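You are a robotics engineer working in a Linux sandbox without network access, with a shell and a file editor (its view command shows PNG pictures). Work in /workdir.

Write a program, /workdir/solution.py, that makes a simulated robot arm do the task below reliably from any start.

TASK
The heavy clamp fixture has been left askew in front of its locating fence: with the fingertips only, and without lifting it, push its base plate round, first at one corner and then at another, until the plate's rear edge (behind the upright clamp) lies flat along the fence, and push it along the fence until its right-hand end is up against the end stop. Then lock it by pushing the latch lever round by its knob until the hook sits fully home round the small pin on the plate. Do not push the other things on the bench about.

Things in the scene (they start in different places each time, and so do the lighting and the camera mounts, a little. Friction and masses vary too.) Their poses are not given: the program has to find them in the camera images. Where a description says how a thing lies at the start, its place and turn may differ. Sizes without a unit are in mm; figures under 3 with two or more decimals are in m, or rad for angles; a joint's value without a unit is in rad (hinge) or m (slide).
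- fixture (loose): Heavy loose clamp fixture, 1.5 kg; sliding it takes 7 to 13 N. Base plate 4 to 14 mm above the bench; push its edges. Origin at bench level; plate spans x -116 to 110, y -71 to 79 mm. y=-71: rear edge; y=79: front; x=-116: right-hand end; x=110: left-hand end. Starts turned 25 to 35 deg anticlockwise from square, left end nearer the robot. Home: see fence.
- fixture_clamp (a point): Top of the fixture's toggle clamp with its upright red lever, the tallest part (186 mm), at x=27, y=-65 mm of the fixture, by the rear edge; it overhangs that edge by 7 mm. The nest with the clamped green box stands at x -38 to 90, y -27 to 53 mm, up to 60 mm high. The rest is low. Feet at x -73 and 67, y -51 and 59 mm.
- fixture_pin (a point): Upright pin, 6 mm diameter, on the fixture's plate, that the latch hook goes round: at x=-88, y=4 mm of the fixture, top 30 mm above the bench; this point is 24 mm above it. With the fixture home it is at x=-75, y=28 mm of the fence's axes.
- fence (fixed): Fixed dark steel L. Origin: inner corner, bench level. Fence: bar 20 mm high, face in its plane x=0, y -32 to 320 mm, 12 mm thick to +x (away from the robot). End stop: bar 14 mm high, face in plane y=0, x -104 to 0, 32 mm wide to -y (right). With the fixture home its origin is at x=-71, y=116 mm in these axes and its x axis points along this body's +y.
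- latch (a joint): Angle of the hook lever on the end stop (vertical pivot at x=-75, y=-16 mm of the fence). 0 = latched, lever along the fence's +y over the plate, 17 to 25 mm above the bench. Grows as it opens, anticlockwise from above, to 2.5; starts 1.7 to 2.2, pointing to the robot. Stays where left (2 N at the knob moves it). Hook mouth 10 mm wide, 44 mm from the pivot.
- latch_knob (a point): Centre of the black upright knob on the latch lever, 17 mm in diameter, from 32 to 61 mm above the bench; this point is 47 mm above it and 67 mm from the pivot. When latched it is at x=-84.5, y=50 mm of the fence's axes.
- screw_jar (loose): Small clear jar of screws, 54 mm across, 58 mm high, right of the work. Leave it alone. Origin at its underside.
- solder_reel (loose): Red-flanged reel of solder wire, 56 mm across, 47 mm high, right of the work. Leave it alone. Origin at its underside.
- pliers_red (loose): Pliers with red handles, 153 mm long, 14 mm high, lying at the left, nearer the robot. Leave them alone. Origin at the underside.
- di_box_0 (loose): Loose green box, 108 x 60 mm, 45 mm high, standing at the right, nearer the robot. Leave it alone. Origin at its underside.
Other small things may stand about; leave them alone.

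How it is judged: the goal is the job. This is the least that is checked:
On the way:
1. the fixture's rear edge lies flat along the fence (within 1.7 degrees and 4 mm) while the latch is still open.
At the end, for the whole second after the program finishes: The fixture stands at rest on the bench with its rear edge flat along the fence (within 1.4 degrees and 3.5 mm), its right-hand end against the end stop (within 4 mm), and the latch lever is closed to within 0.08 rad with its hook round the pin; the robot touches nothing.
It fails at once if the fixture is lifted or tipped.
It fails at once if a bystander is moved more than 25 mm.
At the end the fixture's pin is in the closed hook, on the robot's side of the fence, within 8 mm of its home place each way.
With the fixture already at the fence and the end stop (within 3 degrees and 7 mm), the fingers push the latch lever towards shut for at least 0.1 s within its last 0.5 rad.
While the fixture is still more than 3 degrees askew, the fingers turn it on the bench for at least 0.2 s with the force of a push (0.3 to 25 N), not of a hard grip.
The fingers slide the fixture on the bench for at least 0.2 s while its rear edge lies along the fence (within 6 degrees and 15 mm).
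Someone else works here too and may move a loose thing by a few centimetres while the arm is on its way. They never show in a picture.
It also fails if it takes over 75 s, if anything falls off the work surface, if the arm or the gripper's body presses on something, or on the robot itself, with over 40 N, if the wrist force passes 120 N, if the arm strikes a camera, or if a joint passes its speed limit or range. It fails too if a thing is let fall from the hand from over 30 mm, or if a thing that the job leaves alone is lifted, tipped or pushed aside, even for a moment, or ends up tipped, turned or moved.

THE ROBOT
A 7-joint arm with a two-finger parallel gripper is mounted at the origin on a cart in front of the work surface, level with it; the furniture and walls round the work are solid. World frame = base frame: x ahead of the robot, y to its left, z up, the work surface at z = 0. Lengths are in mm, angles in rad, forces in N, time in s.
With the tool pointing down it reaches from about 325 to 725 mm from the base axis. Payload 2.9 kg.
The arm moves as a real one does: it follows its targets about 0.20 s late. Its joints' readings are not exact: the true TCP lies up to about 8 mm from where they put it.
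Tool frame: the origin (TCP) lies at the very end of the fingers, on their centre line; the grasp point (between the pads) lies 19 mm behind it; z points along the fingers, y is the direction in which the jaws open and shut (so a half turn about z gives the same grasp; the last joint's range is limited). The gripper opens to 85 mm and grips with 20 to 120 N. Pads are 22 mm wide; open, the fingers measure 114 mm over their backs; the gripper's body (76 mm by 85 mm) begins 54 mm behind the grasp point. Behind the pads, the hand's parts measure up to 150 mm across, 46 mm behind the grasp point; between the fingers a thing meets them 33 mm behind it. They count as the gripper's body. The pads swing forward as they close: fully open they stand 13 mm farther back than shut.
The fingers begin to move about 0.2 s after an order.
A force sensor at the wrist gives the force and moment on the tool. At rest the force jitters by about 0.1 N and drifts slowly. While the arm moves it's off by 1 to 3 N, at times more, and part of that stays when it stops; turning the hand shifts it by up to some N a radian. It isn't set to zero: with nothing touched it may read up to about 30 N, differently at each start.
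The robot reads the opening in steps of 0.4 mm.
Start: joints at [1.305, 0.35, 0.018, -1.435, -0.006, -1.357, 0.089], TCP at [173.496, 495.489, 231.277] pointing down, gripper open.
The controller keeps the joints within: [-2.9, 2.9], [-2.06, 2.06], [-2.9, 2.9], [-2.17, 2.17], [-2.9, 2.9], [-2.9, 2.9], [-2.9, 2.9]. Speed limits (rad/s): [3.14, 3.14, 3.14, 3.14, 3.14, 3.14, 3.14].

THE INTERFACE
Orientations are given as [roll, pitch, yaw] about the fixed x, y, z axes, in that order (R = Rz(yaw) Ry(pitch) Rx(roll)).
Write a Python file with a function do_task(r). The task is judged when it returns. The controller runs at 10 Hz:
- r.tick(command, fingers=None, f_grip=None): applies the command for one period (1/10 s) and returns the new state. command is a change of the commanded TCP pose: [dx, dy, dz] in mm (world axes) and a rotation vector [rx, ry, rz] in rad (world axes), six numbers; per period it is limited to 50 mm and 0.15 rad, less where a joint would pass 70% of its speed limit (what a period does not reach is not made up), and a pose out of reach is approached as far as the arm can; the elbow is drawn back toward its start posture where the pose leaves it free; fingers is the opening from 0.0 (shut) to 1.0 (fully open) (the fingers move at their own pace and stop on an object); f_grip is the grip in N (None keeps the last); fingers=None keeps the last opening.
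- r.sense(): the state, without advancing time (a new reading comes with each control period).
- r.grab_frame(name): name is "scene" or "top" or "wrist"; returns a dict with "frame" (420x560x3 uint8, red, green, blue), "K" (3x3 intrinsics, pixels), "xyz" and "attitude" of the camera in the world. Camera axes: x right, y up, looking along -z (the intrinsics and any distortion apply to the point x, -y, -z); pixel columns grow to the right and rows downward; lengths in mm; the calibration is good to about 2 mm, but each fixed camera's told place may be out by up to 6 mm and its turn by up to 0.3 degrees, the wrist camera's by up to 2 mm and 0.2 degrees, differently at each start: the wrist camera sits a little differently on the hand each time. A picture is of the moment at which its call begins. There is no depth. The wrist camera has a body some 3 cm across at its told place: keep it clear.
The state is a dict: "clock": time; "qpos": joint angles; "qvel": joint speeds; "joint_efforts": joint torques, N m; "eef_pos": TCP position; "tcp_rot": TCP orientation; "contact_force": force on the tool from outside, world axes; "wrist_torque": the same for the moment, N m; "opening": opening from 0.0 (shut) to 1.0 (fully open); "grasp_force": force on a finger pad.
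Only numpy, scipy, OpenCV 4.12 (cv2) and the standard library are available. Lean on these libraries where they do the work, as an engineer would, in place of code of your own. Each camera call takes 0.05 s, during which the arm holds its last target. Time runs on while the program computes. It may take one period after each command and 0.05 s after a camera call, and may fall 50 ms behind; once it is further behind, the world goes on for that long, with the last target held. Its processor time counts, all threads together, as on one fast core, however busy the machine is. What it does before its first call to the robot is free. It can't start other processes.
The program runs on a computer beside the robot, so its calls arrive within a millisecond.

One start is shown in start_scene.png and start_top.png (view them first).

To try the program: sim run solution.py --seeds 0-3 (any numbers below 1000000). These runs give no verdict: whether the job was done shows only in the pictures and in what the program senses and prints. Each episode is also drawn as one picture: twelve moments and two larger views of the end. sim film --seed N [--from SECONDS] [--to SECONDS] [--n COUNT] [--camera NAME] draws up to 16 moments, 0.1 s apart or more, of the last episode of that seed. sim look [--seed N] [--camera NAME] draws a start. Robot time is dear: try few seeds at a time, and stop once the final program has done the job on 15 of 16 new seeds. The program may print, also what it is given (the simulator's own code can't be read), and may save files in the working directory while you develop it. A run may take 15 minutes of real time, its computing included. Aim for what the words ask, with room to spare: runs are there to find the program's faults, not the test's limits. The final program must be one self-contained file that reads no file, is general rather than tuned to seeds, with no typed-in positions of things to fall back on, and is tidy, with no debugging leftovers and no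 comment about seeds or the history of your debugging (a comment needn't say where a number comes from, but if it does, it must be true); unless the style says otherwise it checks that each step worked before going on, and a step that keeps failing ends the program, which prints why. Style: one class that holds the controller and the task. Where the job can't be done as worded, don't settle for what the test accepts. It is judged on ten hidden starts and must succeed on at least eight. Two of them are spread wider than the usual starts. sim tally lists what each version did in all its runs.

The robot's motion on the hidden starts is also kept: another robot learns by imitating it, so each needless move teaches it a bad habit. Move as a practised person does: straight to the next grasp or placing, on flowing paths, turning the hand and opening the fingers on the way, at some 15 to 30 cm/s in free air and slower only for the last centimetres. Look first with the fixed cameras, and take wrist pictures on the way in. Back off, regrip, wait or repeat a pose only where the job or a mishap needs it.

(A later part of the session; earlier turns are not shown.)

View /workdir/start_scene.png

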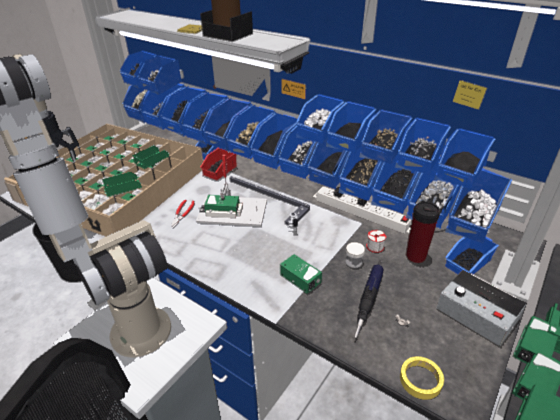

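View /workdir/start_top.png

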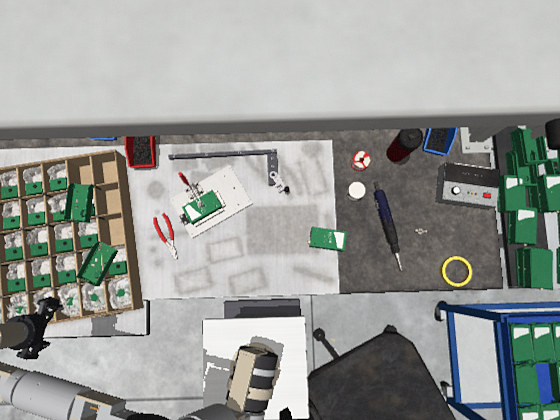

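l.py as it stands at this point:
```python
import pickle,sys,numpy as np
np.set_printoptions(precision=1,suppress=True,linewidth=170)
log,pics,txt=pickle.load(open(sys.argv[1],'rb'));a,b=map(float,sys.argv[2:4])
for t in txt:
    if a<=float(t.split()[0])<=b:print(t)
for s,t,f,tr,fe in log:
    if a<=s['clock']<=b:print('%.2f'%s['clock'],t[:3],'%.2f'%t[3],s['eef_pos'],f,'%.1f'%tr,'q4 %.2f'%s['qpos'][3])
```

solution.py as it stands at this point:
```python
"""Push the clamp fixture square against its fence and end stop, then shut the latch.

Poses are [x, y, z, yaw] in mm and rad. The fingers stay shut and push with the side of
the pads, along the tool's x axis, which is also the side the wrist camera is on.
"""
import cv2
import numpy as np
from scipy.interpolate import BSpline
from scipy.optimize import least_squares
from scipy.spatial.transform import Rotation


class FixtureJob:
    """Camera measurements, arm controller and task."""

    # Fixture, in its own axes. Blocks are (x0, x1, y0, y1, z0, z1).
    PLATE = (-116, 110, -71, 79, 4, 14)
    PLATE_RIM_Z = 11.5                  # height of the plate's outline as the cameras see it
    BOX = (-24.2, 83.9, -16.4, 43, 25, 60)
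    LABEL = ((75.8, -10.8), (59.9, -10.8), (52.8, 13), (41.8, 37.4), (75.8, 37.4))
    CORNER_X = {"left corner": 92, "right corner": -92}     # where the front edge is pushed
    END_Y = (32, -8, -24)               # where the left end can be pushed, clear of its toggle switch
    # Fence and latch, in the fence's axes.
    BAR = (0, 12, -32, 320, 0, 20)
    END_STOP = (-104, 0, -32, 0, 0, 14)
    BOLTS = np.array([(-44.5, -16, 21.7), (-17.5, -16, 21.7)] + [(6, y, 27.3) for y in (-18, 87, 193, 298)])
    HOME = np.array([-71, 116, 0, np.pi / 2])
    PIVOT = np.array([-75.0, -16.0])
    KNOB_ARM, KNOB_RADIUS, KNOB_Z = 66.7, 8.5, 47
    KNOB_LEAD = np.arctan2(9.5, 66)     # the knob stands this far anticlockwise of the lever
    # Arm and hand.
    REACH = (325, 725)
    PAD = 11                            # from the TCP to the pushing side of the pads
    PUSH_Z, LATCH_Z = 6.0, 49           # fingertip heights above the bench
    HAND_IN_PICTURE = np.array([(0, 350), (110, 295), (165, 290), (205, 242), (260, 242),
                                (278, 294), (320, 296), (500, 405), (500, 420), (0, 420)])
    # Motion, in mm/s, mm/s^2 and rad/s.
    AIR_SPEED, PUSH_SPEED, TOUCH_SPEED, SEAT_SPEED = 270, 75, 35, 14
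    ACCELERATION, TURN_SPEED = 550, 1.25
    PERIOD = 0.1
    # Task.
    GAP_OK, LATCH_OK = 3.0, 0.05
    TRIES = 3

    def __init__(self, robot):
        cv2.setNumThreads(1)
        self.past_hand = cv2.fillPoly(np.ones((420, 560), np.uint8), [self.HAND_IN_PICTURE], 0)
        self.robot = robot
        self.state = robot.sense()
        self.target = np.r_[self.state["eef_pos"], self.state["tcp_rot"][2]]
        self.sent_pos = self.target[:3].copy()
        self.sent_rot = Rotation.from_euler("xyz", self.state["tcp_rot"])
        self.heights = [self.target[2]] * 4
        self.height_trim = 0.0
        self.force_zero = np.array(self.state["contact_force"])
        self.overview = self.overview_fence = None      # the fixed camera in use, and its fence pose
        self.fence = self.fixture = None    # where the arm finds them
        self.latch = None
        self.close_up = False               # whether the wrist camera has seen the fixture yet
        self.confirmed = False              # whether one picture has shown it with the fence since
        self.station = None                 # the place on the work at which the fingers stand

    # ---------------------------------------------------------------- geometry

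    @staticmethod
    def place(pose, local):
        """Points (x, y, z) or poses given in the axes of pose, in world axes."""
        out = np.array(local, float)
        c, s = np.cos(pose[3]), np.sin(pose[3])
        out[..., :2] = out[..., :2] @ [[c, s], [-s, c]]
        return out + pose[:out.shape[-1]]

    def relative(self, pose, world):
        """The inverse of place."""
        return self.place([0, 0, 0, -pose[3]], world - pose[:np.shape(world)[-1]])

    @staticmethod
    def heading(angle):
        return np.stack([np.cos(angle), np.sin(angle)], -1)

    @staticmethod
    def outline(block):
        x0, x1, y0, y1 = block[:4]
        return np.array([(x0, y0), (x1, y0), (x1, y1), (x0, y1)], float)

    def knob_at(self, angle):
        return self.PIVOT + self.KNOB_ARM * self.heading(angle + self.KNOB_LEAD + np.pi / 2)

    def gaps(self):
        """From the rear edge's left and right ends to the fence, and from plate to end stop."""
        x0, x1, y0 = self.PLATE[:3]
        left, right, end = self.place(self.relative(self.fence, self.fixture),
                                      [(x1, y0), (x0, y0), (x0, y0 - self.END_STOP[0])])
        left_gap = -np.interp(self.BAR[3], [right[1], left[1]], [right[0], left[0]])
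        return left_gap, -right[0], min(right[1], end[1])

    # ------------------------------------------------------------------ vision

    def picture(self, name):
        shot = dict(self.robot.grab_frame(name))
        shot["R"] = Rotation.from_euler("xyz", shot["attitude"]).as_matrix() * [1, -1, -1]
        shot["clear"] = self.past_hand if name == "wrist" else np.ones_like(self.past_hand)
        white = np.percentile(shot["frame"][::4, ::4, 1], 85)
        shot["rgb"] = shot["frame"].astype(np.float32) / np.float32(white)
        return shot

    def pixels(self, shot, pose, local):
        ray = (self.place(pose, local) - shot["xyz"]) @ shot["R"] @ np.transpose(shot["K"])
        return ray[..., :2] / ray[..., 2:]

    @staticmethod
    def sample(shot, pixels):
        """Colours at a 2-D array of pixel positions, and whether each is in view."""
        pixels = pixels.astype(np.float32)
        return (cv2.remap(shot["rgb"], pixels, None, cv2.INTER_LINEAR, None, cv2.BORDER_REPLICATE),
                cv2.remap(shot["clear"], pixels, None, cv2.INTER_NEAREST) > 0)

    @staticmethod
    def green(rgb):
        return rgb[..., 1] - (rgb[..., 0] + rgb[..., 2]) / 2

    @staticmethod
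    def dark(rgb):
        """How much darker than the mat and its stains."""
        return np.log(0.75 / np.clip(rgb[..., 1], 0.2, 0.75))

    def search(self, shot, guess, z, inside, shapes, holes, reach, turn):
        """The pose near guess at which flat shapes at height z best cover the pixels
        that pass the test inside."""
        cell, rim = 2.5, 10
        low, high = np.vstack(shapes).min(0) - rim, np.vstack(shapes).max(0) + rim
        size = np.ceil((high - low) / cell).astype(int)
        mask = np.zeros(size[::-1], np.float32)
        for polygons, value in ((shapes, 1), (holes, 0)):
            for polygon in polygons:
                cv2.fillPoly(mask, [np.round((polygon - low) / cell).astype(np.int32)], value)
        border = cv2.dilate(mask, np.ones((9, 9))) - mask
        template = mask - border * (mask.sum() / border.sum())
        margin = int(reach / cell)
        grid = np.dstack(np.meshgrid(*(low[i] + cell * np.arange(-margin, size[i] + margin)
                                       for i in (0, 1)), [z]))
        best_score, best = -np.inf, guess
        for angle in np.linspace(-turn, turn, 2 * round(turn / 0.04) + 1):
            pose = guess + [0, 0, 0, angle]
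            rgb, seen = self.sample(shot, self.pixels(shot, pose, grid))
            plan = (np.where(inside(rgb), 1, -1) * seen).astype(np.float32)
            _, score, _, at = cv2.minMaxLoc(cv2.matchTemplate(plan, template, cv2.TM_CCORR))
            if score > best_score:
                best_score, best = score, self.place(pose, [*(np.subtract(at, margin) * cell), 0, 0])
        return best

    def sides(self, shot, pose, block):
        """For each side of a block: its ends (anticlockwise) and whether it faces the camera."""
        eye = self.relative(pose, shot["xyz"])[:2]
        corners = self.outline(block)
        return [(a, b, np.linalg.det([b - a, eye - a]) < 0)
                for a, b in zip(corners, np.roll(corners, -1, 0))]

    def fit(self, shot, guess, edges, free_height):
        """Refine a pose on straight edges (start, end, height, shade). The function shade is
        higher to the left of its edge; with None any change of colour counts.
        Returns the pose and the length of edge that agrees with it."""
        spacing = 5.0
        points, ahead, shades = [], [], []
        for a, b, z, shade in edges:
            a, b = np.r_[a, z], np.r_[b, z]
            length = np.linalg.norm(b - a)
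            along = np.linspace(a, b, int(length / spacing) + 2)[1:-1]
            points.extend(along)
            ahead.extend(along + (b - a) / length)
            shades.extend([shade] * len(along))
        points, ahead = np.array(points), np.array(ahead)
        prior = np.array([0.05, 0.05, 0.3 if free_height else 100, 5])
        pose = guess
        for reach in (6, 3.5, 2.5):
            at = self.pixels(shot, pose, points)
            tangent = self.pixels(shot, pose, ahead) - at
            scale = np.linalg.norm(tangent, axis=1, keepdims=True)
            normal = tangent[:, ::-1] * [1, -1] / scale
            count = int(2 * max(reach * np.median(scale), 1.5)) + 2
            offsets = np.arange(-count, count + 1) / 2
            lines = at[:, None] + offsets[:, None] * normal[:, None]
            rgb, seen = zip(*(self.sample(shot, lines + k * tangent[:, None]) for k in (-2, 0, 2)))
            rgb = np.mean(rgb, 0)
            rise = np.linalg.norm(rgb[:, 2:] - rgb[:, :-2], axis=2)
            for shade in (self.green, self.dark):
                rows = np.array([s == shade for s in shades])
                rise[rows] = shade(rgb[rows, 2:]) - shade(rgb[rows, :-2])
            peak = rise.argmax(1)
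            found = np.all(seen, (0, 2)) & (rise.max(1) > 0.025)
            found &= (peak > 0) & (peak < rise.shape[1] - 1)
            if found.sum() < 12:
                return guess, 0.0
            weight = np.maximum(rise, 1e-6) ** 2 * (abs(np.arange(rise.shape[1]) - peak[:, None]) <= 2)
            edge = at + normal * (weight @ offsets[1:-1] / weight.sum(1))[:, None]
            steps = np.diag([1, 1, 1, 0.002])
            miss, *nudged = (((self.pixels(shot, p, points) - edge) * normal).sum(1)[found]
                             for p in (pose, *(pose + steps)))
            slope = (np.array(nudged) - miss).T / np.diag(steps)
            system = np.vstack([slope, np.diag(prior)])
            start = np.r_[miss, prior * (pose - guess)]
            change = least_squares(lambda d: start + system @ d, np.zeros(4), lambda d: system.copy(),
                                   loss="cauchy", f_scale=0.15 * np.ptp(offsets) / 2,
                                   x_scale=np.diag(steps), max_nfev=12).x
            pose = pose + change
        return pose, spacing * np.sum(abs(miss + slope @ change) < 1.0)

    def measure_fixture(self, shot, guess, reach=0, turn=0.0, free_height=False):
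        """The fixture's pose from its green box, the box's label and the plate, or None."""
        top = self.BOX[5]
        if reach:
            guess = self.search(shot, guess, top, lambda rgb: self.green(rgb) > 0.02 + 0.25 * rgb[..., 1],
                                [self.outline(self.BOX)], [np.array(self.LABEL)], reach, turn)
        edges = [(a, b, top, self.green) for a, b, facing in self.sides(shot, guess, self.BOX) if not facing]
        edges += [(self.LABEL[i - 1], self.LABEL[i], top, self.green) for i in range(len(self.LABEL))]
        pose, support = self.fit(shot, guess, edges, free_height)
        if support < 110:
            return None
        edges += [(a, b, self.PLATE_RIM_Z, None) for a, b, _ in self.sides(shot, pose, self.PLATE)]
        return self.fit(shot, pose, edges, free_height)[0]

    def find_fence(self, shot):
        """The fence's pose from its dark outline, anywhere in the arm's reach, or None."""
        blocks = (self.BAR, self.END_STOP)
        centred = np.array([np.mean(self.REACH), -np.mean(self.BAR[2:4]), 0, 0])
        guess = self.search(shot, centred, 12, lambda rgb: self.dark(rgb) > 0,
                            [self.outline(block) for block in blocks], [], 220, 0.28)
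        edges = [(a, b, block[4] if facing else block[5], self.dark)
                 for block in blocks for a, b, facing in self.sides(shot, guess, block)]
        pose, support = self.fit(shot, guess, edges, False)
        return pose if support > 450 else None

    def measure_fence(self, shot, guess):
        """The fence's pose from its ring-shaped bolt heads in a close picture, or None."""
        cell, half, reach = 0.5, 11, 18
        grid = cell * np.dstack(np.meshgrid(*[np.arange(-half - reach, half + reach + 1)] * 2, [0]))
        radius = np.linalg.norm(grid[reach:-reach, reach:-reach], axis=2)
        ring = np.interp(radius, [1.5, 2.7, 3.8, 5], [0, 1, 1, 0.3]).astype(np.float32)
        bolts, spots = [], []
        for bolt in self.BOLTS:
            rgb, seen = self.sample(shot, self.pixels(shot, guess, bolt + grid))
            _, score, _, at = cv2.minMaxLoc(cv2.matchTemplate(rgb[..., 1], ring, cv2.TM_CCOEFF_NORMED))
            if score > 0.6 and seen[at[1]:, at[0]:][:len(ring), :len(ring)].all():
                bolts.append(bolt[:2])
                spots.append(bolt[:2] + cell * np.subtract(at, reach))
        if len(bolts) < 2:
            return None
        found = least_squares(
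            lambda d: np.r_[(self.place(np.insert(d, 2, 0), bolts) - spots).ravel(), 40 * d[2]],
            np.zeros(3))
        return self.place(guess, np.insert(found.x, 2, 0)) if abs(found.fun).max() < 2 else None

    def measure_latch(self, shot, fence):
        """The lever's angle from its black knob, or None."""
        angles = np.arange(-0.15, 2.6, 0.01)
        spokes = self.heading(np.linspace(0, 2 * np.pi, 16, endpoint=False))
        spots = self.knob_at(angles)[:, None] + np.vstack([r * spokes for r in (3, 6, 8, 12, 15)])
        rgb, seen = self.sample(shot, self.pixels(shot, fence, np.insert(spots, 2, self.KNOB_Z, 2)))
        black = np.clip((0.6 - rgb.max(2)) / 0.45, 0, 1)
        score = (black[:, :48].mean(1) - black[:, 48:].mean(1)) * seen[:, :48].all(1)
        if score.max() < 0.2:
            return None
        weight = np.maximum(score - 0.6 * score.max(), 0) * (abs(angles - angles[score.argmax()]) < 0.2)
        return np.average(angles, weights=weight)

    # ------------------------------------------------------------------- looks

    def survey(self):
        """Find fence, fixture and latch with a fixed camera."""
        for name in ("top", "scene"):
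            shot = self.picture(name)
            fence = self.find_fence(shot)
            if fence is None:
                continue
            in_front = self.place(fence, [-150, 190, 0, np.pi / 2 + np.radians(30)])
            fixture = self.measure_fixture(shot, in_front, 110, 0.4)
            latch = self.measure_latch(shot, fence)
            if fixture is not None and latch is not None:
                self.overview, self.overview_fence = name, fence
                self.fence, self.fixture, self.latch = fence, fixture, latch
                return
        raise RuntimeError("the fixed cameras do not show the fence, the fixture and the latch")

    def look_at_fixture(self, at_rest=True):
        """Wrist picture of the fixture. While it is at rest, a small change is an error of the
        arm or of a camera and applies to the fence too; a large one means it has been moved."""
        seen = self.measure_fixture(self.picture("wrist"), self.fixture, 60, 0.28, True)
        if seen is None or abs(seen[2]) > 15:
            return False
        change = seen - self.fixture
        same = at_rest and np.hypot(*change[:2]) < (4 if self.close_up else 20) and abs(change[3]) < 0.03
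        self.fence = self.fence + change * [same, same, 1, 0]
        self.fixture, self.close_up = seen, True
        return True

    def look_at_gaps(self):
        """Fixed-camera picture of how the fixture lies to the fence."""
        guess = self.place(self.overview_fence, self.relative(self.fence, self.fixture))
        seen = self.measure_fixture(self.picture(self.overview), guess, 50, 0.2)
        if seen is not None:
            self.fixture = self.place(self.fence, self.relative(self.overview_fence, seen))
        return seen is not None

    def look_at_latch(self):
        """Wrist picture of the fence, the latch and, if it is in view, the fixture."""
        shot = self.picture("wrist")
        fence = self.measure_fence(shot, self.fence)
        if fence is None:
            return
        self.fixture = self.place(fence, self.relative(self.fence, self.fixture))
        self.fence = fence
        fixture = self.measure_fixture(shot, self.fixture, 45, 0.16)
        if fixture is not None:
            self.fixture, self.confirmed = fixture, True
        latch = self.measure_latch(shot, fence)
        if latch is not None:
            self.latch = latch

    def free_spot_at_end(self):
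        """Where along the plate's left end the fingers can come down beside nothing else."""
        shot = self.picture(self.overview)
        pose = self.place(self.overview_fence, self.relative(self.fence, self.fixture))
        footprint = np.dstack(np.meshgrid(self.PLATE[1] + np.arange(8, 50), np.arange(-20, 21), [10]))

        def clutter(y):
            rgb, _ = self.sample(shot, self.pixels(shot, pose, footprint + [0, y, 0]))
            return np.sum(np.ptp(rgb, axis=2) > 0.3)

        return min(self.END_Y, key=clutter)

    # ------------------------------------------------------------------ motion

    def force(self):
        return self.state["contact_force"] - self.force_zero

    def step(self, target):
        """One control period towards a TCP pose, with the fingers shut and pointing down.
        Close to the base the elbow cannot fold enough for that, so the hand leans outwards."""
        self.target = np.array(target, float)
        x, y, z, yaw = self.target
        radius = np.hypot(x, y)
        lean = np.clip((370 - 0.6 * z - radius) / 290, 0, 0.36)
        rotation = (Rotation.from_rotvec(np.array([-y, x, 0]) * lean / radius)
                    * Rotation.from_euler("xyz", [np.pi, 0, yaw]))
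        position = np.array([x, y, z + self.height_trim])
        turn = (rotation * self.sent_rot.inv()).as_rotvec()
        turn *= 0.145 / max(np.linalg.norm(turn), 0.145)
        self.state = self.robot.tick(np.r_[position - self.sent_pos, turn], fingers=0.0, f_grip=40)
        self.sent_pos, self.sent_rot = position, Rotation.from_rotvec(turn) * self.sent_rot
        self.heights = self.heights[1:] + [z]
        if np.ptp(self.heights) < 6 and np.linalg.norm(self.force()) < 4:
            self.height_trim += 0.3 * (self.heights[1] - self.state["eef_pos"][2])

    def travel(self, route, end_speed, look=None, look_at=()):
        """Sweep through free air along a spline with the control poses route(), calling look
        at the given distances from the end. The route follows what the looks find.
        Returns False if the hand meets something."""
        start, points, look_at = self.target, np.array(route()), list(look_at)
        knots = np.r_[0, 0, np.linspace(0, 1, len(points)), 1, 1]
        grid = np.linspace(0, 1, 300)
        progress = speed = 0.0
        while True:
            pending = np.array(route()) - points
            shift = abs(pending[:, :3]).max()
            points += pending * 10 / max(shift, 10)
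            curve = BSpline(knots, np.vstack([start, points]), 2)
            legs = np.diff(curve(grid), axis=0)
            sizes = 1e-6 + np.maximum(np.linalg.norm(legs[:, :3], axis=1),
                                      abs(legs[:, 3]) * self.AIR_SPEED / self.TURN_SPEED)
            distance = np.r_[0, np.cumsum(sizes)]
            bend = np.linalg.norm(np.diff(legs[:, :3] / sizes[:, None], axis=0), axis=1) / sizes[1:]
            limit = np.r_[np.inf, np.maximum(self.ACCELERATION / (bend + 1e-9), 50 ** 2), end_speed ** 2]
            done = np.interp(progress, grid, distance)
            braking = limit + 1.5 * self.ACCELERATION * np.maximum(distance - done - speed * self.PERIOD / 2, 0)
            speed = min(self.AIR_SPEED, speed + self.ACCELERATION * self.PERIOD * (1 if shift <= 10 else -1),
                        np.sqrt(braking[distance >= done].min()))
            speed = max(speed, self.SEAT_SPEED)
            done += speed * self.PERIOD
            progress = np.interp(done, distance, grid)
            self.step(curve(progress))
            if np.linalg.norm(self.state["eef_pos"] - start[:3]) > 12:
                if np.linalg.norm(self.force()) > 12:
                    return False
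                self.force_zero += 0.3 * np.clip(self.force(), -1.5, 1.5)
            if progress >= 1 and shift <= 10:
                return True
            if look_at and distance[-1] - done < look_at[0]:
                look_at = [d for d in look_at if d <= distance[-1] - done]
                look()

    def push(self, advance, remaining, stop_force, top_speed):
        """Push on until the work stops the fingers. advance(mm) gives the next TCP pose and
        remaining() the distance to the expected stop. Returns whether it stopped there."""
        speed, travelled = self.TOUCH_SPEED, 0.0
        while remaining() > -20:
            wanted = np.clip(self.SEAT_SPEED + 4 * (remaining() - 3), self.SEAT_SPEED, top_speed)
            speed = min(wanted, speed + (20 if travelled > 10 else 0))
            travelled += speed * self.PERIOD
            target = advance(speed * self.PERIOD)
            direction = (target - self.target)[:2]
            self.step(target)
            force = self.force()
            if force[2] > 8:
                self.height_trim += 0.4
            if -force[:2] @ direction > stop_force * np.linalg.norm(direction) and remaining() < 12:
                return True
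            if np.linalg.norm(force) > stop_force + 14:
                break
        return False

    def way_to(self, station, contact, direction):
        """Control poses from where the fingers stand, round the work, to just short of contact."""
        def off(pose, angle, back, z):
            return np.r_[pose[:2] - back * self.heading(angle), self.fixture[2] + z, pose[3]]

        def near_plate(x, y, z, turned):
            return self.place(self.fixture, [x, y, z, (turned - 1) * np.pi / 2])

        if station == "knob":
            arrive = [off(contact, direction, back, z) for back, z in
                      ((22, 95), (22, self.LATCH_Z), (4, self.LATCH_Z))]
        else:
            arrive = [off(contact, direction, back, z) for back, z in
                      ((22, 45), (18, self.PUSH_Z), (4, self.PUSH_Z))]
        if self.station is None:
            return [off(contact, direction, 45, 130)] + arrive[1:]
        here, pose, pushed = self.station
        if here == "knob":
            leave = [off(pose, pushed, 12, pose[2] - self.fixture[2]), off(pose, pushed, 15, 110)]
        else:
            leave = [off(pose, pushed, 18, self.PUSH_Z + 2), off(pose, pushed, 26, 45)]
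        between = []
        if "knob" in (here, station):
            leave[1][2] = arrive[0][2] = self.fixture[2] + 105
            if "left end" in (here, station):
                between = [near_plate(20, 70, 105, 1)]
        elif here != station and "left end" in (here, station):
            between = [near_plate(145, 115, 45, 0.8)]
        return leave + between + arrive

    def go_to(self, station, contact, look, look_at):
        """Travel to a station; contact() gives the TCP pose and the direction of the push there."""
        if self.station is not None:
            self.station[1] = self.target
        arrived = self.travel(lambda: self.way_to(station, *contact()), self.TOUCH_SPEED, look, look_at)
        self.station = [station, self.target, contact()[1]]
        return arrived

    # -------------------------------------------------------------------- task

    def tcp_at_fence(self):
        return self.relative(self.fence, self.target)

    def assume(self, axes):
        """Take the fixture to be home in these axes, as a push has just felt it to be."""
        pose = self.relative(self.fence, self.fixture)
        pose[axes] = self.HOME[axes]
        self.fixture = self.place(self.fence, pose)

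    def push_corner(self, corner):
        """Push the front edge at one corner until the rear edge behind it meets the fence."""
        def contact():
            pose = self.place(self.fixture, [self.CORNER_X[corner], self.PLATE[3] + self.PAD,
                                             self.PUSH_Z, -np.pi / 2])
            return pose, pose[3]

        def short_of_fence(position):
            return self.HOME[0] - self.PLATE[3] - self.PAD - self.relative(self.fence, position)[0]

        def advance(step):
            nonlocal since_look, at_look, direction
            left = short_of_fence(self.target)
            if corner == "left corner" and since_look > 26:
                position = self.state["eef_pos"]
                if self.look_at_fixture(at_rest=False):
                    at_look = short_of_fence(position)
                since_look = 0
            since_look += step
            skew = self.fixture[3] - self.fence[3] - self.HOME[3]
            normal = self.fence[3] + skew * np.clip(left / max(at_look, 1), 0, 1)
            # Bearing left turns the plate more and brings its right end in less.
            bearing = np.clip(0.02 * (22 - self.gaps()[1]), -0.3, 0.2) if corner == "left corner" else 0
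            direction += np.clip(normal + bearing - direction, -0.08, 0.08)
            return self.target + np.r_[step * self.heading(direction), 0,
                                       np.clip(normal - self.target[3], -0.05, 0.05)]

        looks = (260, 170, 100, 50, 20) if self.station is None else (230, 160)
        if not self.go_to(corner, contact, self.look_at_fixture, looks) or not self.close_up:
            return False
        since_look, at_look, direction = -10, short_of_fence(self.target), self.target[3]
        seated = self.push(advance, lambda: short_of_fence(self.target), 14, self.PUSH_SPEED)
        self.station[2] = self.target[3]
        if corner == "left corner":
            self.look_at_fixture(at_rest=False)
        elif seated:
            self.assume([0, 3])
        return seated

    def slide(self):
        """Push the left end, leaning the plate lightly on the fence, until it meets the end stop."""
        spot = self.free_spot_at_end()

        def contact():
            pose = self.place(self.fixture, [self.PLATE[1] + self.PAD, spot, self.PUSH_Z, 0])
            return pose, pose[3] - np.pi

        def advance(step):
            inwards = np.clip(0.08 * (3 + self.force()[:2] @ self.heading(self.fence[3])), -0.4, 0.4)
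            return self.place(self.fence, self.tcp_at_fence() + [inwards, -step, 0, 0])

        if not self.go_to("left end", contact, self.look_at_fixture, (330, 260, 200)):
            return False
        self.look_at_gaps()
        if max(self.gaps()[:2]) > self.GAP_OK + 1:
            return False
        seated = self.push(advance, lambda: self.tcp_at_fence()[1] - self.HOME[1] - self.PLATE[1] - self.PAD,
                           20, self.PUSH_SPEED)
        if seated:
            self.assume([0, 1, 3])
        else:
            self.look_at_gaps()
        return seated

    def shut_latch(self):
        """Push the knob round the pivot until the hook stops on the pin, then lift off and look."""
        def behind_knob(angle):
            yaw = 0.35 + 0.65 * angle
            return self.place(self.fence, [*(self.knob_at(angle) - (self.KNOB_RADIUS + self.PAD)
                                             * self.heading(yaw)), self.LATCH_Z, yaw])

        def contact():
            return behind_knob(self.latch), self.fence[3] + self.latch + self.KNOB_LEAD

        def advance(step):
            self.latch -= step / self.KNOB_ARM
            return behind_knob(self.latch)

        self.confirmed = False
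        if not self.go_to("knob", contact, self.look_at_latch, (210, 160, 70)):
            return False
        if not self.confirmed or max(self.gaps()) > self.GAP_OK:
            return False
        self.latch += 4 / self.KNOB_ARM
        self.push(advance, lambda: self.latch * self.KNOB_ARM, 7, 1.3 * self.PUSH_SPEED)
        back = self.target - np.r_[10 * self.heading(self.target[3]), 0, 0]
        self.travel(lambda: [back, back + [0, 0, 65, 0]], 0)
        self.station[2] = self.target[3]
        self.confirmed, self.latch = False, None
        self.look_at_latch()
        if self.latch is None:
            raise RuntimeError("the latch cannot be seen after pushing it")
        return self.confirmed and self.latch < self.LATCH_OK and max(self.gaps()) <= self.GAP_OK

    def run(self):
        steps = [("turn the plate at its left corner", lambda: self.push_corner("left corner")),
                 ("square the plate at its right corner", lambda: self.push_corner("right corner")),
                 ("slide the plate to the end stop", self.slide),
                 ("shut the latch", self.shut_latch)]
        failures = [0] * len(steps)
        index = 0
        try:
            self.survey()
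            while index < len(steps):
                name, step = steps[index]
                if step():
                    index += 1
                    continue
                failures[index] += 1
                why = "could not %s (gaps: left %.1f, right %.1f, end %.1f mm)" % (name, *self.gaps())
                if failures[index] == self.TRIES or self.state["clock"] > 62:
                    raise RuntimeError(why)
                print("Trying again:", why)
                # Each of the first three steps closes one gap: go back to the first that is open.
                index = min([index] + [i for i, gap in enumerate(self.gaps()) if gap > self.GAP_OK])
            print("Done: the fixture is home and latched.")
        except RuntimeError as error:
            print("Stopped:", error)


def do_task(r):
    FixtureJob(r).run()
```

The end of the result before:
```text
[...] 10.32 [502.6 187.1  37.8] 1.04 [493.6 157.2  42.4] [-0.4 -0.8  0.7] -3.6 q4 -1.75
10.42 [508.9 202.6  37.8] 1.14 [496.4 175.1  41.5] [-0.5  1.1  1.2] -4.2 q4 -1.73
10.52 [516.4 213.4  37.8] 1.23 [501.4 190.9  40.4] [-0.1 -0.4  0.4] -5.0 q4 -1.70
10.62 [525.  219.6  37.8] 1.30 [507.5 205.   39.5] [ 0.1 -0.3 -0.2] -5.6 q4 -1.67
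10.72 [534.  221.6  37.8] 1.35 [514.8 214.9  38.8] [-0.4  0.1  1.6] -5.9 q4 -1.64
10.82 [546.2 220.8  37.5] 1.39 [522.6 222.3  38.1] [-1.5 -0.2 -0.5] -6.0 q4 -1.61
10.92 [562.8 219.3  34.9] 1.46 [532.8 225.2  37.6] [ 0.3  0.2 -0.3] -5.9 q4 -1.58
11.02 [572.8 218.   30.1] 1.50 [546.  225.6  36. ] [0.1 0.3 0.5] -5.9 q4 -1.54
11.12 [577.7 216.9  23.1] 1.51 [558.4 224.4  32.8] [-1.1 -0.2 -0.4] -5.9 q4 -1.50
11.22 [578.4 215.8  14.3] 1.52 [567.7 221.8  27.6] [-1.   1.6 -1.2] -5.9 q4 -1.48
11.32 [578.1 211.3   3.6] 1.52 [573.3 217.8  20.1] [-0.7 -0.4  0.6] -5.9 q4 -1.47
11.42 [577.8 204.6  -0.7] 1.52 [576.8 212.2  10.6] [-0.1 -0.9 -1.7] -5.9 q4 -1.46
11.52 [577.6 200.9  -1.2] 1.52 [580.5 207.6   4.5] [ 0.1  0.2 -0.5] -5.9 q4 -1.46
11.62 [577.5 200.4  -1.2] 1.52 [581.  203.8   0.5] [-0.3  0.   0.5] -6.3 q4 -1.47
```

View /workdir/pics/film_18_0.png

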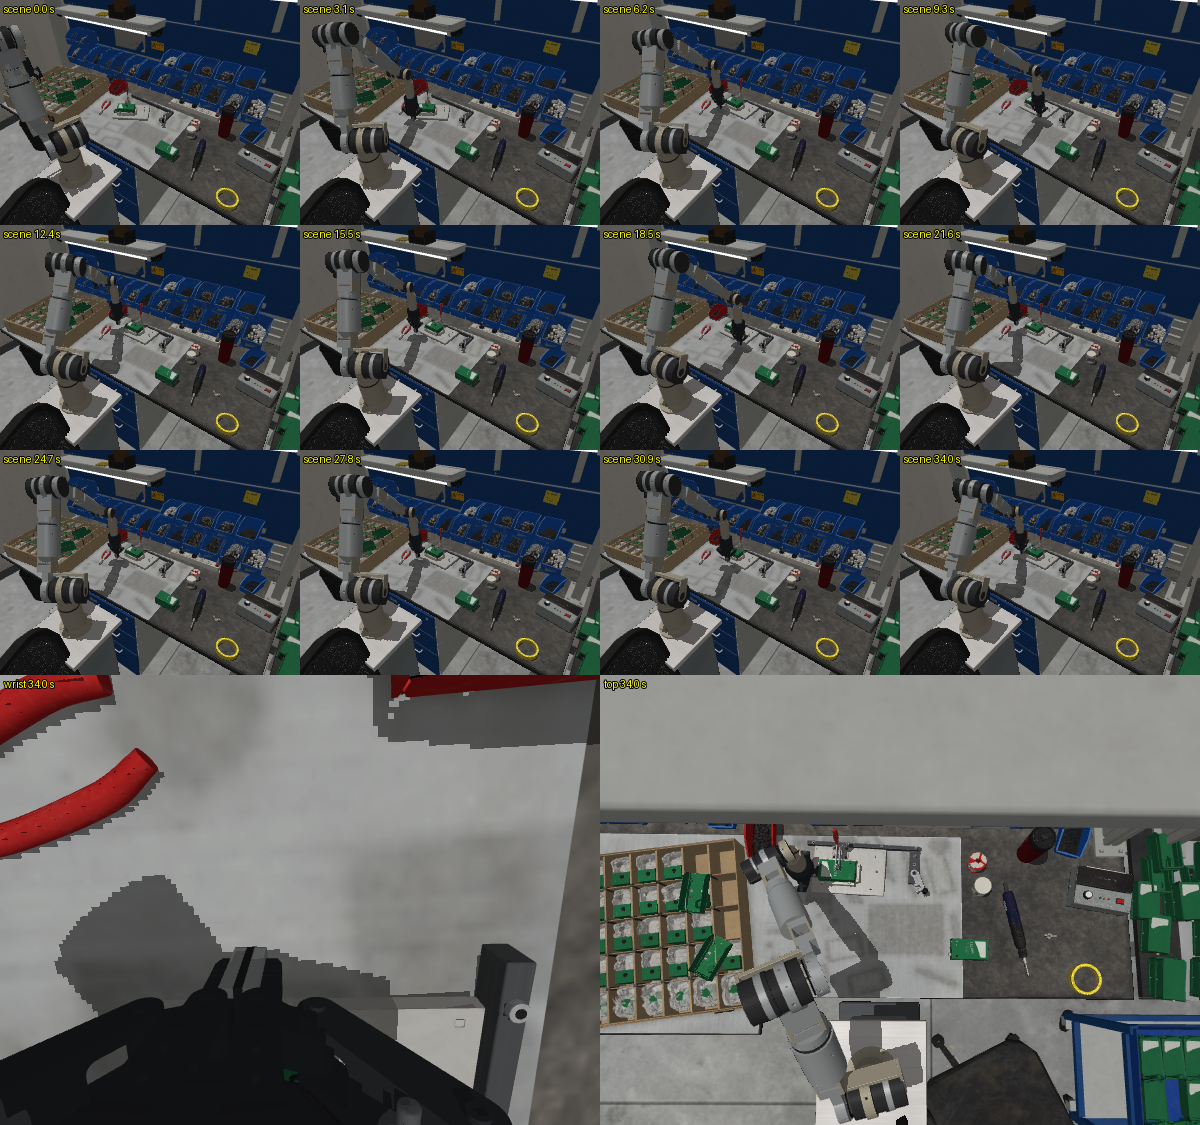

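```bash
cd /workdir; cat > ed.py <<'E'
s=open('solution.py').read()
def rep(a,b):
    global s
    assert s.count(a)==1,(s.count(a),a)
    s=s.replace(a,b);open('solution.py','w').write(s)
E
python3 - <<'E'
from ed import rep
rep('''        return self.place([0, 0, 0, -pose[3]], world - pose[:np.shape(world)[-1]])''','''        shifted = self.place(np.r_[-pose[:3], 0], world)
        return self.place([0, 0, 0, -pose[3]], shifted)''')
rep('''        seen = self.measure_fixture(self.picture("wrist"), self.fixture, 60, 0.28, True)
''','''        gauge_bench = self.station is None or not self.close_up or not at_rest
        seen = self.measure_fixture(self.picture("wrist"), self.fixture, 60, 0.28, gauge_bench)
''')
rep("(4 if self.close_up else 20)","(7 if self.close_up else 20)")
rep("270, 75, 35, 14","270, 80, 35, 20")
rep("6.0, 49 ","6.5, 50 ")
rep("np.clip(0.02 * (22 - self.gaps()[1]), -0.3, 0.2)","np.clip(0.3 + 0.02 * (14 - self.gaps()[1]), -0.2, 0.4)")
rep("direction += np.clip(normal + bearing - direction, -0.08, 0.08)","direction += np.clip(normal + bearing - direction, -0.08, 0.08)")
rep("(260, 170, 100, 50, 20) if self.station is None else (230, 160)","(150, 95, 50, 20) if self.station is None else (200,)")
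rep("(330, 260, 200)","(260, 200)")
rep('''            self.step(target)
            force = self.force()
            if force[2] > 8:
                self.height_trim += 0.4
            if -force[:2] @ direction > stop_force * np.linalg.norm(direction) and remaining() < 12:
                return True
            if np.linalg.norm(force) > stop_force + 14:
''','''            direction /= np.linalg.norm(direction)
            before = self.state["eef_pos"]
            # The arm dips as it pushes: give way upwards so as not to bear down on the work.
            target[2] = np.clip(self.target[2] + 0.05 * self.force()[2], height, height + 3)
            self.step(target)
            stalled = (self.state["eef_pos"] - before)[:2] @ direction < 0.5
            if stalled and -self.force()[:2] @ direction > stop_force and remaining() < 12:
                return True
            if np.linalg.norm(self.force()) > stop_force + 16:
''')
rep('''        speed, travelled = self.TOUCH_SPEED, 0.0
        while remaining() > -20:''','''        speed, travelled, height = self.TOUCH_SPEED, 0.0, self.target[2]
        while remaining() > -30:''')
rep("4 * (remaining() - 3)","4 * remaining()")
rep("self.target), 14, self.PUSH","self.target), 12, self.PUSH")
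rep("   20, self.PUSH","   16, self.PUSH")
rep('''                if np.linalg.norm(self.force()) > 12:
                    return False
                self.force_zero += 0.3 * np.clip(self.force(), -1.5, 1.5)
''','''                if self.force()[2] > 4 and self.state["eef_pos"][2] < self.fixture[2] + self.PUSH_Z + 2:
                    self.height_trim += 1       # the fingertips are brushing the bench
                elif np.linalg.norm(self.force()) > 12:
                    return False
                else:
                    self.force_zero += 0.3 * np.clip(self.force(), -1.5, 1.5)
''')
E
cat solution.py dbg_tail.py > dev.py; sim run dev.py --seeds 0;  python3 l.py d/r_276596.pkl 3 30
```

```text
seed 0: ran (15.52 s, 0.07 s of it while the program computed)
  peaks (forces smoothed over 0.04 s; joint_speed as a share of its limit): {'wrist_N': 28.6, 'joint_speed': 0.26}
  printed:
    0.00 survey None fx [541.562  92.853  -0.      2.079] fe [ 671.202 -109.793   -0.      -0.048] gaps [132.6  17.6  80.3] latch 1.954 F [0. 0. 0.] tipz 228.4
    5.62 push True fx [594.575  89.399  -4.303   1.485] fe [ 665.337 -116.737   -4.303   -0.048] gaps [ 5.4 14.  83.9] latch 1.954 F [-13.2   0.2   7.2] tipz 7.3
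    8.42 push True fx [597.719  88.12   -4.3     1.469] fe [ 665.694 -116.638   -4.3     -0.048] gaps [ 0.9 13.1 81.6] latch 1.954 F [-12.5  -1.3  10.3] tipz 6.5
    8.42 free_spot_at_end 32 fx [604.408  87.799  -4.3     1.523] fe [ 665.694 -116.638   -4.3     -0.048] gaps [-0.  -0.  85.3] latch 1.954 F [-12.5  -1.3  10.3] tipz 6.5
    11.37 look_at_gaps True fx [603.308  92.769  -4.304   1.521] fe [ 665.017 -114.543   -4.304   -0.048] gaps [ 0.4  0.7 88. ] latch 1.954 F [-0.2 -0.2 -0.2] tipz 8.2
    13.62 push True fx [603.308  92.769  -4.304   1.521] fe [ 665.017 -114.543   -4.304   -0.048] gaps [ 0.4  0.7 88. ] latch 1.954 F [-3.2 17.4 -1.7] tipz 6.5
    13.72 travel False fx [599.65    4.722  -4.304   1.523] fe [ 665.017 -114.543   -4.304   -0.048] gaps [0. 0. 0.] latch 1.954 F [-2.5 19.2 -2.9] tipz 6.6
    Trying again: could not shut the latch (gaps: left 0.0, right 0.0, end 0.0 mm)
    14.12 travel False fx [599.65    4.722  -4.304   1.523] fe [ 665.017 -114.543   -4.304   -0.048] gaps [0. 0. 0.] latch 1.954 F [-2.4 23.1 -7.1] tipz 17.9
    Trying again: could not shut the latch (gaps: left 0.0, right 0.0, end 0.0 mm)
    14.22 travel False fx [599.65    4.722  -4.304   1.523] fe [ 665.017 -114.543   -4.304   -0.048] gaps [0. 0. 0.] latch 1.954 F [-5.5 23.2 -5.4] tipz 30.5
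    Stopped: could not shut the latch (gaps: left 0.0, right 0.0, end 0.0 mm)
    d/r_276596.pkl
seed 0 drawn, picture: /workdir/pics/film_19_0.png
1 run
3.12 travel True fx [535.696  85.909  -4.003   2.076] fe [ 665.337 -116.737   -4.003   -0.048] gaps [132.2  17.9  80.2] latch 1.954 F [ 0.4  0.2 -0.4] tipz 12.5
3.82 look_at_fixture True fx [546.312  87.607  -3.833   1.97 ] fe [ 665.337 -116.737   -3.833   -0.048] gaps [108.2  14.5  79.5] latch 1.954 F [-3.  -1.   3.2] tipz 6.6
4.27 look_at_fixture True fx [561.93   90.481  -4.041   1.812] fe [ 665.337 -116.737   -4.041   -0.048] gaps [74.2 12.1 81.4] latch 1.954 F [-2.7 -1.2 -0. ] tipz 6.9
4.72 look_at_fixture True fx [577.868  90.836  -4.101   1.658] fe [ 665.337 -116.737   -4.101   -0.048] gaps [41.5 11.4 83.8] latch 1.954 F [-2.5 -1.2 -2.1] tipz 7.1
5.27 look_at_fixture True fx [594.575  89.399  -4.303   1.485] fe [ 665.337 -116.737   -4.303   -0.048] gaps [ 5.4 14.  83.9] latch 1.954 F [-1.6 -0.8 -2.3] tipz 7.3
5.62 push True fx [594.575  89.399  -4.303   1.485] fe [ 665.337 -116.737   -4.303   -0.048] gaps [ 5.4 14.  83.9] latch 1.954 F [-13.2   0.2   7.2] tipz 7.3
5.62 look_at_fixture True fx [597.362  88.021  -4.3     1.464] fe [ 665.337 -116.737   -4.3     -0.048] gaps [ 0.4 13.6 81.3] latch 1.954 F [-13.2   0.2   7.2] tipz 7.3
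6.37 look_at_fixture True fx [597.719  88.12   -4.3     1.469] fe [ 665.694 -116.638   -4.3     -0.048] gaps [ 0.9 13.1 81.6] latch 1.954 F [-0.1  0.6 -0.2] tipz 34.3
7.72 travel True fx [597.719  88.12   -4.3     1.469] fe [ 665.694 -116.638   -4.3     -0.048] gaps [ 0.9 13.1 81.6] latch 1.954 F [ 0.4  0.3 -0.3] tipz 9.3
8.42 push True fx [597.719  88.12   -4.3     1.469] fe [ 665.694 -116.638   -4.3     -0.048] gaps [ 0.9 13.1 81.6] latch 1.954 F [-12.5  -1.3  10.3] tipz 6.5
8.42 free_spot_at_end 32 fx [604.408  87.799  -4.3     1.523] fe [ 665.694 -116.638   -4.3     -0.048] gaps [-0.  -0.  85.3] latch 1.954 F [-12.5  -1.3  10.3] tipz 6.5
9.57 look_at_fixture True fx [602.907  90.914  -4.301   1.522] fe [ 664.193 -113.524   -4.301   -0.048] gaps [-0.1  0.1 85.2] latch 1.954 F [0.6 0.3 0.1] tipz 42.4
9.92 look_at_fixture True fx [603.731  89.895  -4.304   1.526] fe [ 665.017 -114.543   -4.304   -0.048] gaps [ 0.3 -0.3 85.2] latch 1.954 F [-0.6  1.6 -0.6] tipz 47.3
11.37 travel True fx [603.731  89.895  -4.304   1.526] fe [ 665.017 -114.543   -4.304   -0.048] gaps [ 0.3 -0.3 85.2] latch 1.954 F [-0.2 -0.2 -0.2] tipz 8.2
11.37 look_at_gaps True fx [603.308  92.769  -4.304   1.521] fe [ 665.017 -114.543   -4.304   -0.048] gaps [ 0.4  0.7 88. ] latch 1.954 F [-0.2 -0.2 -0.2] tipz 8.2
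13.62 push True fx [603.308  92.769  -4.304   1.521] fe [ 665.017 -114.543   -4.304   -0.048] gaps [ 0.4  0.7 88. ] latch 1.954 F [-3.2 17.4 -1.7] tipz 6.5
13.72 travel False fx [599.65    4.722  -4.304   1.523] fe [ 665.017 -114.543   -4.304   -0.048] gaps [0. 0. 0.] latch 1.954 F [-2.5 19.2 -2.9] tipz 6.6
14.12 travel False fx [599.65    4.722  -4.304   1.523] fe [ 665.017 -114.543   -4.304   -0.048] gaps [0. 0. 0.] latch 1.954 F [-2.4 23.1 -7.1] tipz 17.9
14.22 travel False fx [599.65    4.722  -4.304   1.523] fe [ 665.017 -114.543   -4.304   -0.048] gaps [0. 0. 0.] latch 1.954 F [-5.5 23.2 -5.4] tipz 30.5
3.02 [407.7 120.3   2.7] 0.51 [397.8 114.6  13.3] [-1.3 -1.8  0.5] -0.1 q4 -1.97
3.12 [408.9 120.9   2.5] 0.51 [402.7 117.1   8.5] [ 0.5  0.2 -0.6] -0.1 q4 -1.96
3.22 [411.8 122.9   2.5] 0.51 [406.3 119.    6.4] [-0.3 -0.5  0.4] -1.3 q4 -1.96
3.32 [414.6 125.    2.5] 0.49 [409.4 121.1   5.5] [ 0.3 -0.8  0. ] -2.1 q4 -1.95
3.42 [417.3 127.3   2.5] 0.48 [412.8 123.5   4.7] [-0.8 -0.1  0.5] -2.8 q4 -1.94
3.52 [421.5 130.8   2.5] 0.46 [414.4 125.    3.6] [-4.6 -1.2  4.4] -2.8 q4 -1.93
3.62 [427.4 135.4   2.8] 0.44 [418.2 128.3   3. ] [-5.  -1.3  4. ] -2.8 q4 -1.92
3.72 [433.9 140.2   3. ] 0.41 [423.1 132.3   2.8] [-5.1 -1.3  4.7] -2.8 q4 -1.90
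3.82 [440.4 144.7   3.2] 0.38 [428.9 137.3   2.8] [-3.  -1.   3.2] -2.8 q4 -1.88
3.97 [446.9 149.4   3.4] 0.34 [436.9 144.5   2.8] [-3.2 -1.1  0.7] -2.8 q4 -1.86
4.07 [453.5 153.9   3.4] 0.31 [441.6 148.6   2.8] [-3.4 -1.4  1.9] -2.8 q4 -1.84
4.17 [460.3 158.2   3.5] 0.28 [447.5 153.3   2.9] [-3.3 -1.7  0.1] -2.6 q4 -1.82
4.27 [467.1 162.3   3.5] 0.24 [453.8 157.7   2.9] [-2.7 -1.2 -0. ] -2.5 q4 -1.80
4.42 [474.1 166.3   3.5] 0.19 [462.8 163.3   2.9] [-3.2 -0.3 -1.5] -2.3 q4 -1.76
4.52 [481.2 170.    3.4] 0.15 [468.  166.5   2.9] [-2.5 -0.4 -2.3] -2.1 q4 -1.75
4.62 [488.3 173.5   3.3] 0.12 [474.5 170.1   2.9] [-2.2 -0.9 -2.2] -2.0 q4 -1.72
4.72 [495.6 176.8   3.2] 0.09 [481.3 173.9   3. ] [-2.5 -1.2 -2.1] -1.8 q4 -1.70
4.87 [503.  179.9   3.1] 0.04 [490.8 178.7   3.1] [-1.9 -1.  -2. ] -1.8 q4 -1.67
4.97 [510.5 182.7   3. ] 0.01 [496.5 181.2   3. ] [-2.  -0.7 -1.6] -1.7 q4 -1.65
5.07 [515.4 184.4   2.9] -0.02 [503.2 184.1   3. ] [-1.7 -1.2 -3.2] -1.7 q4 -1.62
5.17 [518.5 185.4   2.7] -0.04 [509.2 186.3   3. ] [-2.4 -1.8 -2.9] -1.7 q4 -1.60
5.27 [520.5 186.    2.6] -0.05 [513.8 187.7   3. ] [-1.6 -0.8 -2.3] -1.7 q4 -1.59
5.42 [522.4 186.5   2.5] -0.05 [518.5 187.7   3.3] [-2.3  1.  -2.8] -1.9 q4 -1.57
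5.52 [524.3 187.    2.5] -0.05 [518.8 187.8   3.2] [-8.3  0.6  2.4] -1.9 q4 -1.57
5.62 [526.3 187.5   2.6] -0.05 [518.9 187.8   3. ] [-13.2   0.2   7.2] -1.9 q4 -1.57
5.77 [520.9 187.8   3.6] -0.05 [519.  187.9   2.9] [-17.8  -1.   12.5] -1.9 q4 -1.56
5.87 [511.3 188.2   8.8] -0.05 [519.  187.9   2.8] [-16.2  -2.5  13.3] -1.9 q4 -1.56
5.97 [505.7 188.5  17.6] -0.05 [518.4 187.5   4.3] [ 0.6 -0.6 -0.7] -1.9 q4 -1.58
6.07 [503.9 188.4  24. ] -0.05 [516.  186.2  11.2] [ 0.2 -0.5  0.6] -1.9 q4 -1.59
6.17 [502.4 185.1  29. ] -0.05 [511.6 185.7  18.5] [-0.4 -1.2  0.6] -1.9 q4 -1.60
6.27 [500.4 176.9  33.3] -0.05 [507.2 185.6  24.8] [-0.4 -0.9 -0.1] -1.9 q4 -1.61
6.37 [497.7 162.5  36.8] -0.06 [503.1 183.9  30. ] [-0.1  0.8 -0.3] -1.9 q4 -1.63
6.52 [494.6 142.3  39.2] -0.06 [499.5 168.6  35.8] [-0.4 -1.1 -0.5] -1.9 q4 -1.65
6.62 [491.  116.6  40.5] -0.07 [495.8 156.4  38. ] [-0.   1.2  0.2] -1.9 q4 -1.67
6.72 [487.5  89.8  40.7] -0.08 [493.3 136.8  39.7] [ 1.7 -0.7  1.2] -2.0 q4 -1.69
6.82 [484.4  64.8  39.9] -0.08 [490.5 112.3  40.9] [ 0.6 -0.8 -0.5] -2.2 q4 -1.72
6.92 [481.9  44.3  38.1] -0.09 [487.6  87.   41. ] [-1.5  0.1  1. ] -2.2 q4 -1.74
7.02 [480.1  27.9  35.3] -0.10 [485.   62.8  40. ] [ 0.1 -0.3  0.3] -2.3 q4 -1.76
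7.12 [479.   16.   31.3] -0.10 [482.8  39.9  38. ] [ 0.1 -0.2  0.3] -2.3 q4 -1.78
7.22 [478.6   9.4  26.2] -0.10 [480.7  24.1  35.1] [-0.1  0.8 -1. ] -2.3 q4 -1.79
7.32 [479.1   7.8  20.1] -0.10 [480.4  12.6  32.7] [ 0.7 -0.4 -0.3] -2.3 q4 -1.80
7.42 [482.7   7.4   8.7] -0.10 [481.    8.2  28.5] [-0.6 -0.   0.5] -2.3 q4 -1.80
7.52 [488.8   6.8   3.3] -0.10 [482.4   7.   19.7] [ 0.7 -0.  -0.3] -2.3 q4 -1.80
7.62 [494.    6.2   2.2] -0.10 [482.5   6.5  10. ] [-0.8 -0.2 -1.4] -2.3 q4 -1.80
7.72 [494.8   6.2   2.2] -0.10 [487.    6.5   5. ] [ 0.6  0.4 -0.4] -2.3 q4 -1.79
7.82 [498.3   5.8   2.2] -0.10 [491.3   7.    3.2] [ 0.4  0.5 -0.1] -2.6 q4 -1.78
7.92 [501.8   5.5   2.2] -0.09 [495.7   6.4   2.8] [0.  1.  0.8] -2.8 q4 -1.77
8.02 [505.3   5.2   2.2] -0.08 [498.9   6.    2.5] [-4.   0.2  4.3] -2.8 q4 -1.77
8.12 [509.3   5.    2.5] -0.07 [501.8   4.9   2.3] [-4.3 -0.6  4.2] -2.8 q4 -1.76
8.22 [511.7   4.8   2.7] -0.05 [505.7   4.    2.3] [-4.1 -1.7  3. ] -2.8 q4 -1.75
8.32 [513.7   4.7   2.8] -0.05 [508.4   3.8   2.2] [-6.6 -2.3  5.2] -2.8 q4 -1.74
8.42 [515.7   4.6   3.1] -0.05 [508.5   3.7   2.2] [-12.5  -1.3  10.3] -2.8 q4 -1.73
8.57 [510.3   4.9   3.9] -0.05 [508.5   3.6   2.2] [-16.8  -0.6  14. ] -2.8 q4 -1.73
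8.67 [500.7   5.4   9. ] -0.05 [508.5   3.6   2.2] [-16.3  -1.3  14.5] -2.8 q4 -1.73
8.77 [495.1   5.6  17.7] -0.05 [508.2   4.    3.7] [ 1.5 -0.2 -0.8] -2.8 q4 -1.74
8.87 [493.5   5.8  23.5] -0.05 [505.    5.2  10.1] [-0.4 -0.  -0.6] -2.8 q4 -1.76
8.97 [492.6   8.9  28. ] -0.03 [499.7   6.2  17.1] [-0.3 -1.   1.3] -2.8 q4 -1.77
9.07 [492.   16.7  31.9] 0.01 [496.    6.8  23.2] [-0.2 -0.2  0.1] -2.8 q4 -1.77
9.17 [491.6  29.2  35.2] 0.08 [494.3  10.6  28.2] [ 0.7 -0.4 -0.2] -2.8 q4 -1.78
9.27 [491.6  46.5  37.7] 0.17 [493.3  20.2  32.1] [ 1.1 -0.1 -0. ] -2.8 q4 -1.78
9.37 [491.8  68.4  39.4] 0.29 [492.9  33.9  35.2] [-0.3  0.4  0.3] -2.8 q4 -1.78
9.47 [492.3  91.5  40.3] 0.42 [492.8  51.7  37.5] [ 0.  -0.3  0.7] -2.7 q4 -1.78
9.57 [492.9 114.6  40.7] 0.54 [491.4  72.2  38.1] [0.8 0.4 0.1] -2.3 q4 -1.78
9.72 [493.  139.5  40.7] 0.67 [489.3 103.9  38.5] [-1.8  1.  -1.2] -1.8 q4 -1.78
9.82 [494.7 162.   40.7] 0.79 [489.6 124.7  40.4] [-0.   1.1 -1.1] -1.7 q4 -1.77
9.92 [497.6 183.6  40.7] 0.92 [491.4 146.   43. ] [-0.8  2.  -0.9] -2.4 q4 -1.75
10.07 [502.4 202.4  40.7] 1.04 [494.  175.4  43.9] [-0.6  2.1 -0.3] -3.4 q4 -1.73
10.17 [508.5 217.8  40.7] 1.15 [496.7 190.7  43.8] [-1.5  2.   0.4] -4.3 q4 -1.71
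10.27 [515.9 228.6  40.7] 1.24 [501.1 207.   43.2] [-1.9  0.2  0. ] -5.1 q4 -1.68
10.37 [524.4 234.9  40.7] 1.31 [507.1 220.5  42.5] [ 0.2 -0.8 -0.4] -5.6 q4 -1.65
10.47 [533.5 237.1  40.7] 1.36 [514.2 230.6  41.7] [0.5 1.1 0.7] -5.9 q4 -1.62
10.57 [545.5 236.4  40.5] 1.40 [521.8 238.   41.1] [-0.9 -0.   0.8] -6.0 q4 -1.59
10.67 [562.2 235.   37.9] 1.47 [532.  240.9  40.5] [ 0.1 -0.6  1.8] -6.0 q4 -1.56
10.77 [572.3 233.8  33.2] 1.50 [545.2 241.5  39. ] [-1.5 -0.4  0.8] -6.0 q4 -1.52
10.87 [577.3 232.7  26.3] 1.52 [557.7 240.3  35.9] [-0.9 -0.4 -0.3] -6.0 q4 -1.48
10.97 [578.1 231.7  17.7] 1.53 [567.1 237.6  30.8] [ 0.6  0.9 -0.3] -6.0 q4 -1.46
11.07 [577.9 227.2   7. ] 1.53 [573.1 233.2  23.4] [ 0.6  0.3 -0.4] -6.0 q4 -1.44
11.17 [577.6 220.4   2.7] 1.53 [576.5 227.6  14. ] [-1.6  0.5 -0.7] -6.0 q4 -1.44
11.27 [577.4 216.8   2.2] 1.53 [579.7 224.    8. ] [ 0.2 -0.2  0.7] -6.0 q4 -1.44
11.37 [577.4 216.2   2.2] 1.53 [580.9 220.4   3.9] [-0.3 -0.3 -0.3] -6.3 q4 -1.45
11.52 [577.4 212.7   2.2] 1.53 [578.8 215.9   0.7] [-0.1  0.  -0.3] -5.8 q4 -1.45
11.62 [577.5 209.2   2.2] 1.53 [578.6 215.1  -0.2] [0.1 0.2 0.5] -5.1 q4 -1.46
11.72 [577.6 205.7   2.2] 1.53 [577.3 215.1  -1.3] [-0.6  0.6  2.8] -4.1 q4 -1.46
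11.82 [577.5 200.2   2.4] 1.53 [576.8 215.2  -1.8] [1.3 1.  1.2] -2.9 q4 -1.46
11.92 [577.5 192.7   2.4] 1.53 [575.2 214.1  -2.4] [0.7 7.1 4.4] -2.9 q4 -1.46
12.02 [577.4 184.7   2.6] 1.53 [574.4 207.   -2.4] [-0.8  4.5  1.1] -2.9 q4 -1.47
12.12 [577.1 176.7   2.7] 1.53 [574.4 198.   -2.3] [-0.1  4.3 -1.5] -2.9 q4 -1.48
12.22 [577.  168.7   2.6] 1.53 [574.4 187.2  -1.8] [-1.4  2.9 -2.5] -2.9 q4 -1.48
12.32 [576.7 160.7   2.5] 1.53 [575.5 177.2  -0.2] [-1.4  3.9 -3. ] -2.9 q4 -1.49
12.42 [576.4 152.7   2.4] 1.53 [576.1 168.4   0.9] [-2.7  5.  -2.9] -2.9 q4 -1.50
12.52 [576.1 144.7   2.2] 1.53 [576.2 159.7   1.5] [-2.   5.  -3.1] -2.9 q4 -1.51
12.62 [575.7 136.7   2.2] 1.53 [576.  151.    1.9] [-2.1  4.2 -2.3] -2.9 q4 -1.51
12.72 [575.5 130.8   2.2] 1.53 [575.7 142.7   2. ] [-2.4  3.1 -2.8] -2.9 q4 -1.52
12.82 [575.4 127.3   2.2] 1.53 [575.4 135.8   2.1] [-3.3  3.7 -2.4] -2.9 q4 -1.52
12.92 [575.2 125.2   2.2] 1.53 [575.1 131.1   2.1] [-3.5  4.1 -2.1] -2.9 q4 -1.53
13.02 [575.1 123.2   2.2] 1.53 [574.9 127.8   2.1] [-3.   3.9 -2. ] -2.9 q4 -1.53
13.12 [575.  121.2   2.2] 1.53 [574.8 127.    2.1] [-3.   7.  -1.8] -2.9 q4 -1.53
13.22 [574.9 119.2   2.2] 1.53 [574.8 126.9   2.1] [-3.1  9.2 -1.6] -2.9 q4 -1.53
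13.32 [574.7 117.2   2.2] 1.53 [574.8 126.9   2.2] [-3.6 11.  -1.2] -2.9 q4 -1.53
13.42 [574.5 115.2   2.2] 1.53 [574.8 126.9   2.2] [-4.5 13.3 -0.6] -2.9 q4 -1.53
13.52 [574.3 113.2   2.2] 1.53 [574.8 126.9   2.2] [-3.9 15.6 -1. ] -2.9 q4 -1.53
13.62 [574.  111.2   2.2] 1.53 [574.8 126.8   2.2] [-3.2 17.4 -1.7] -2.9 q4 -1.54
13.72 [574.3 116.4   3.9] 1.53 [574.8 126.8   2.3] [-2.5 19.2 -2.9] -2.9 q4 -1.54
13.82 [576.5 112.2   6.3] 1.53 [574.7 126.8   2.3] [-0.5 19.8 -4.2] -2.9 q4 -1.54
13.92 [578.1 108.9  13. ] 1.53 [574.6 126.8   2.4] [-0.3 20.8 -7.5] -2.9 q4 -1.54
14.02 [579.5 106.3  25.9] 1.53 [574.5 126.7   5.5] [-1.2 21.7 -7.8] -2.9 q4 -1.53
14.12 [580.3 104.7  44.2] 1.53 [574.6 126.5  13.6] [-2.4 23.1 -7.1] -2.9 q4 -1.52
14.22 [582.7 100.2  45.9] 1.53 [574.8 125.4  26.2] [-5.5 23.2 -5.4] -2.9 q4 -1.51
```

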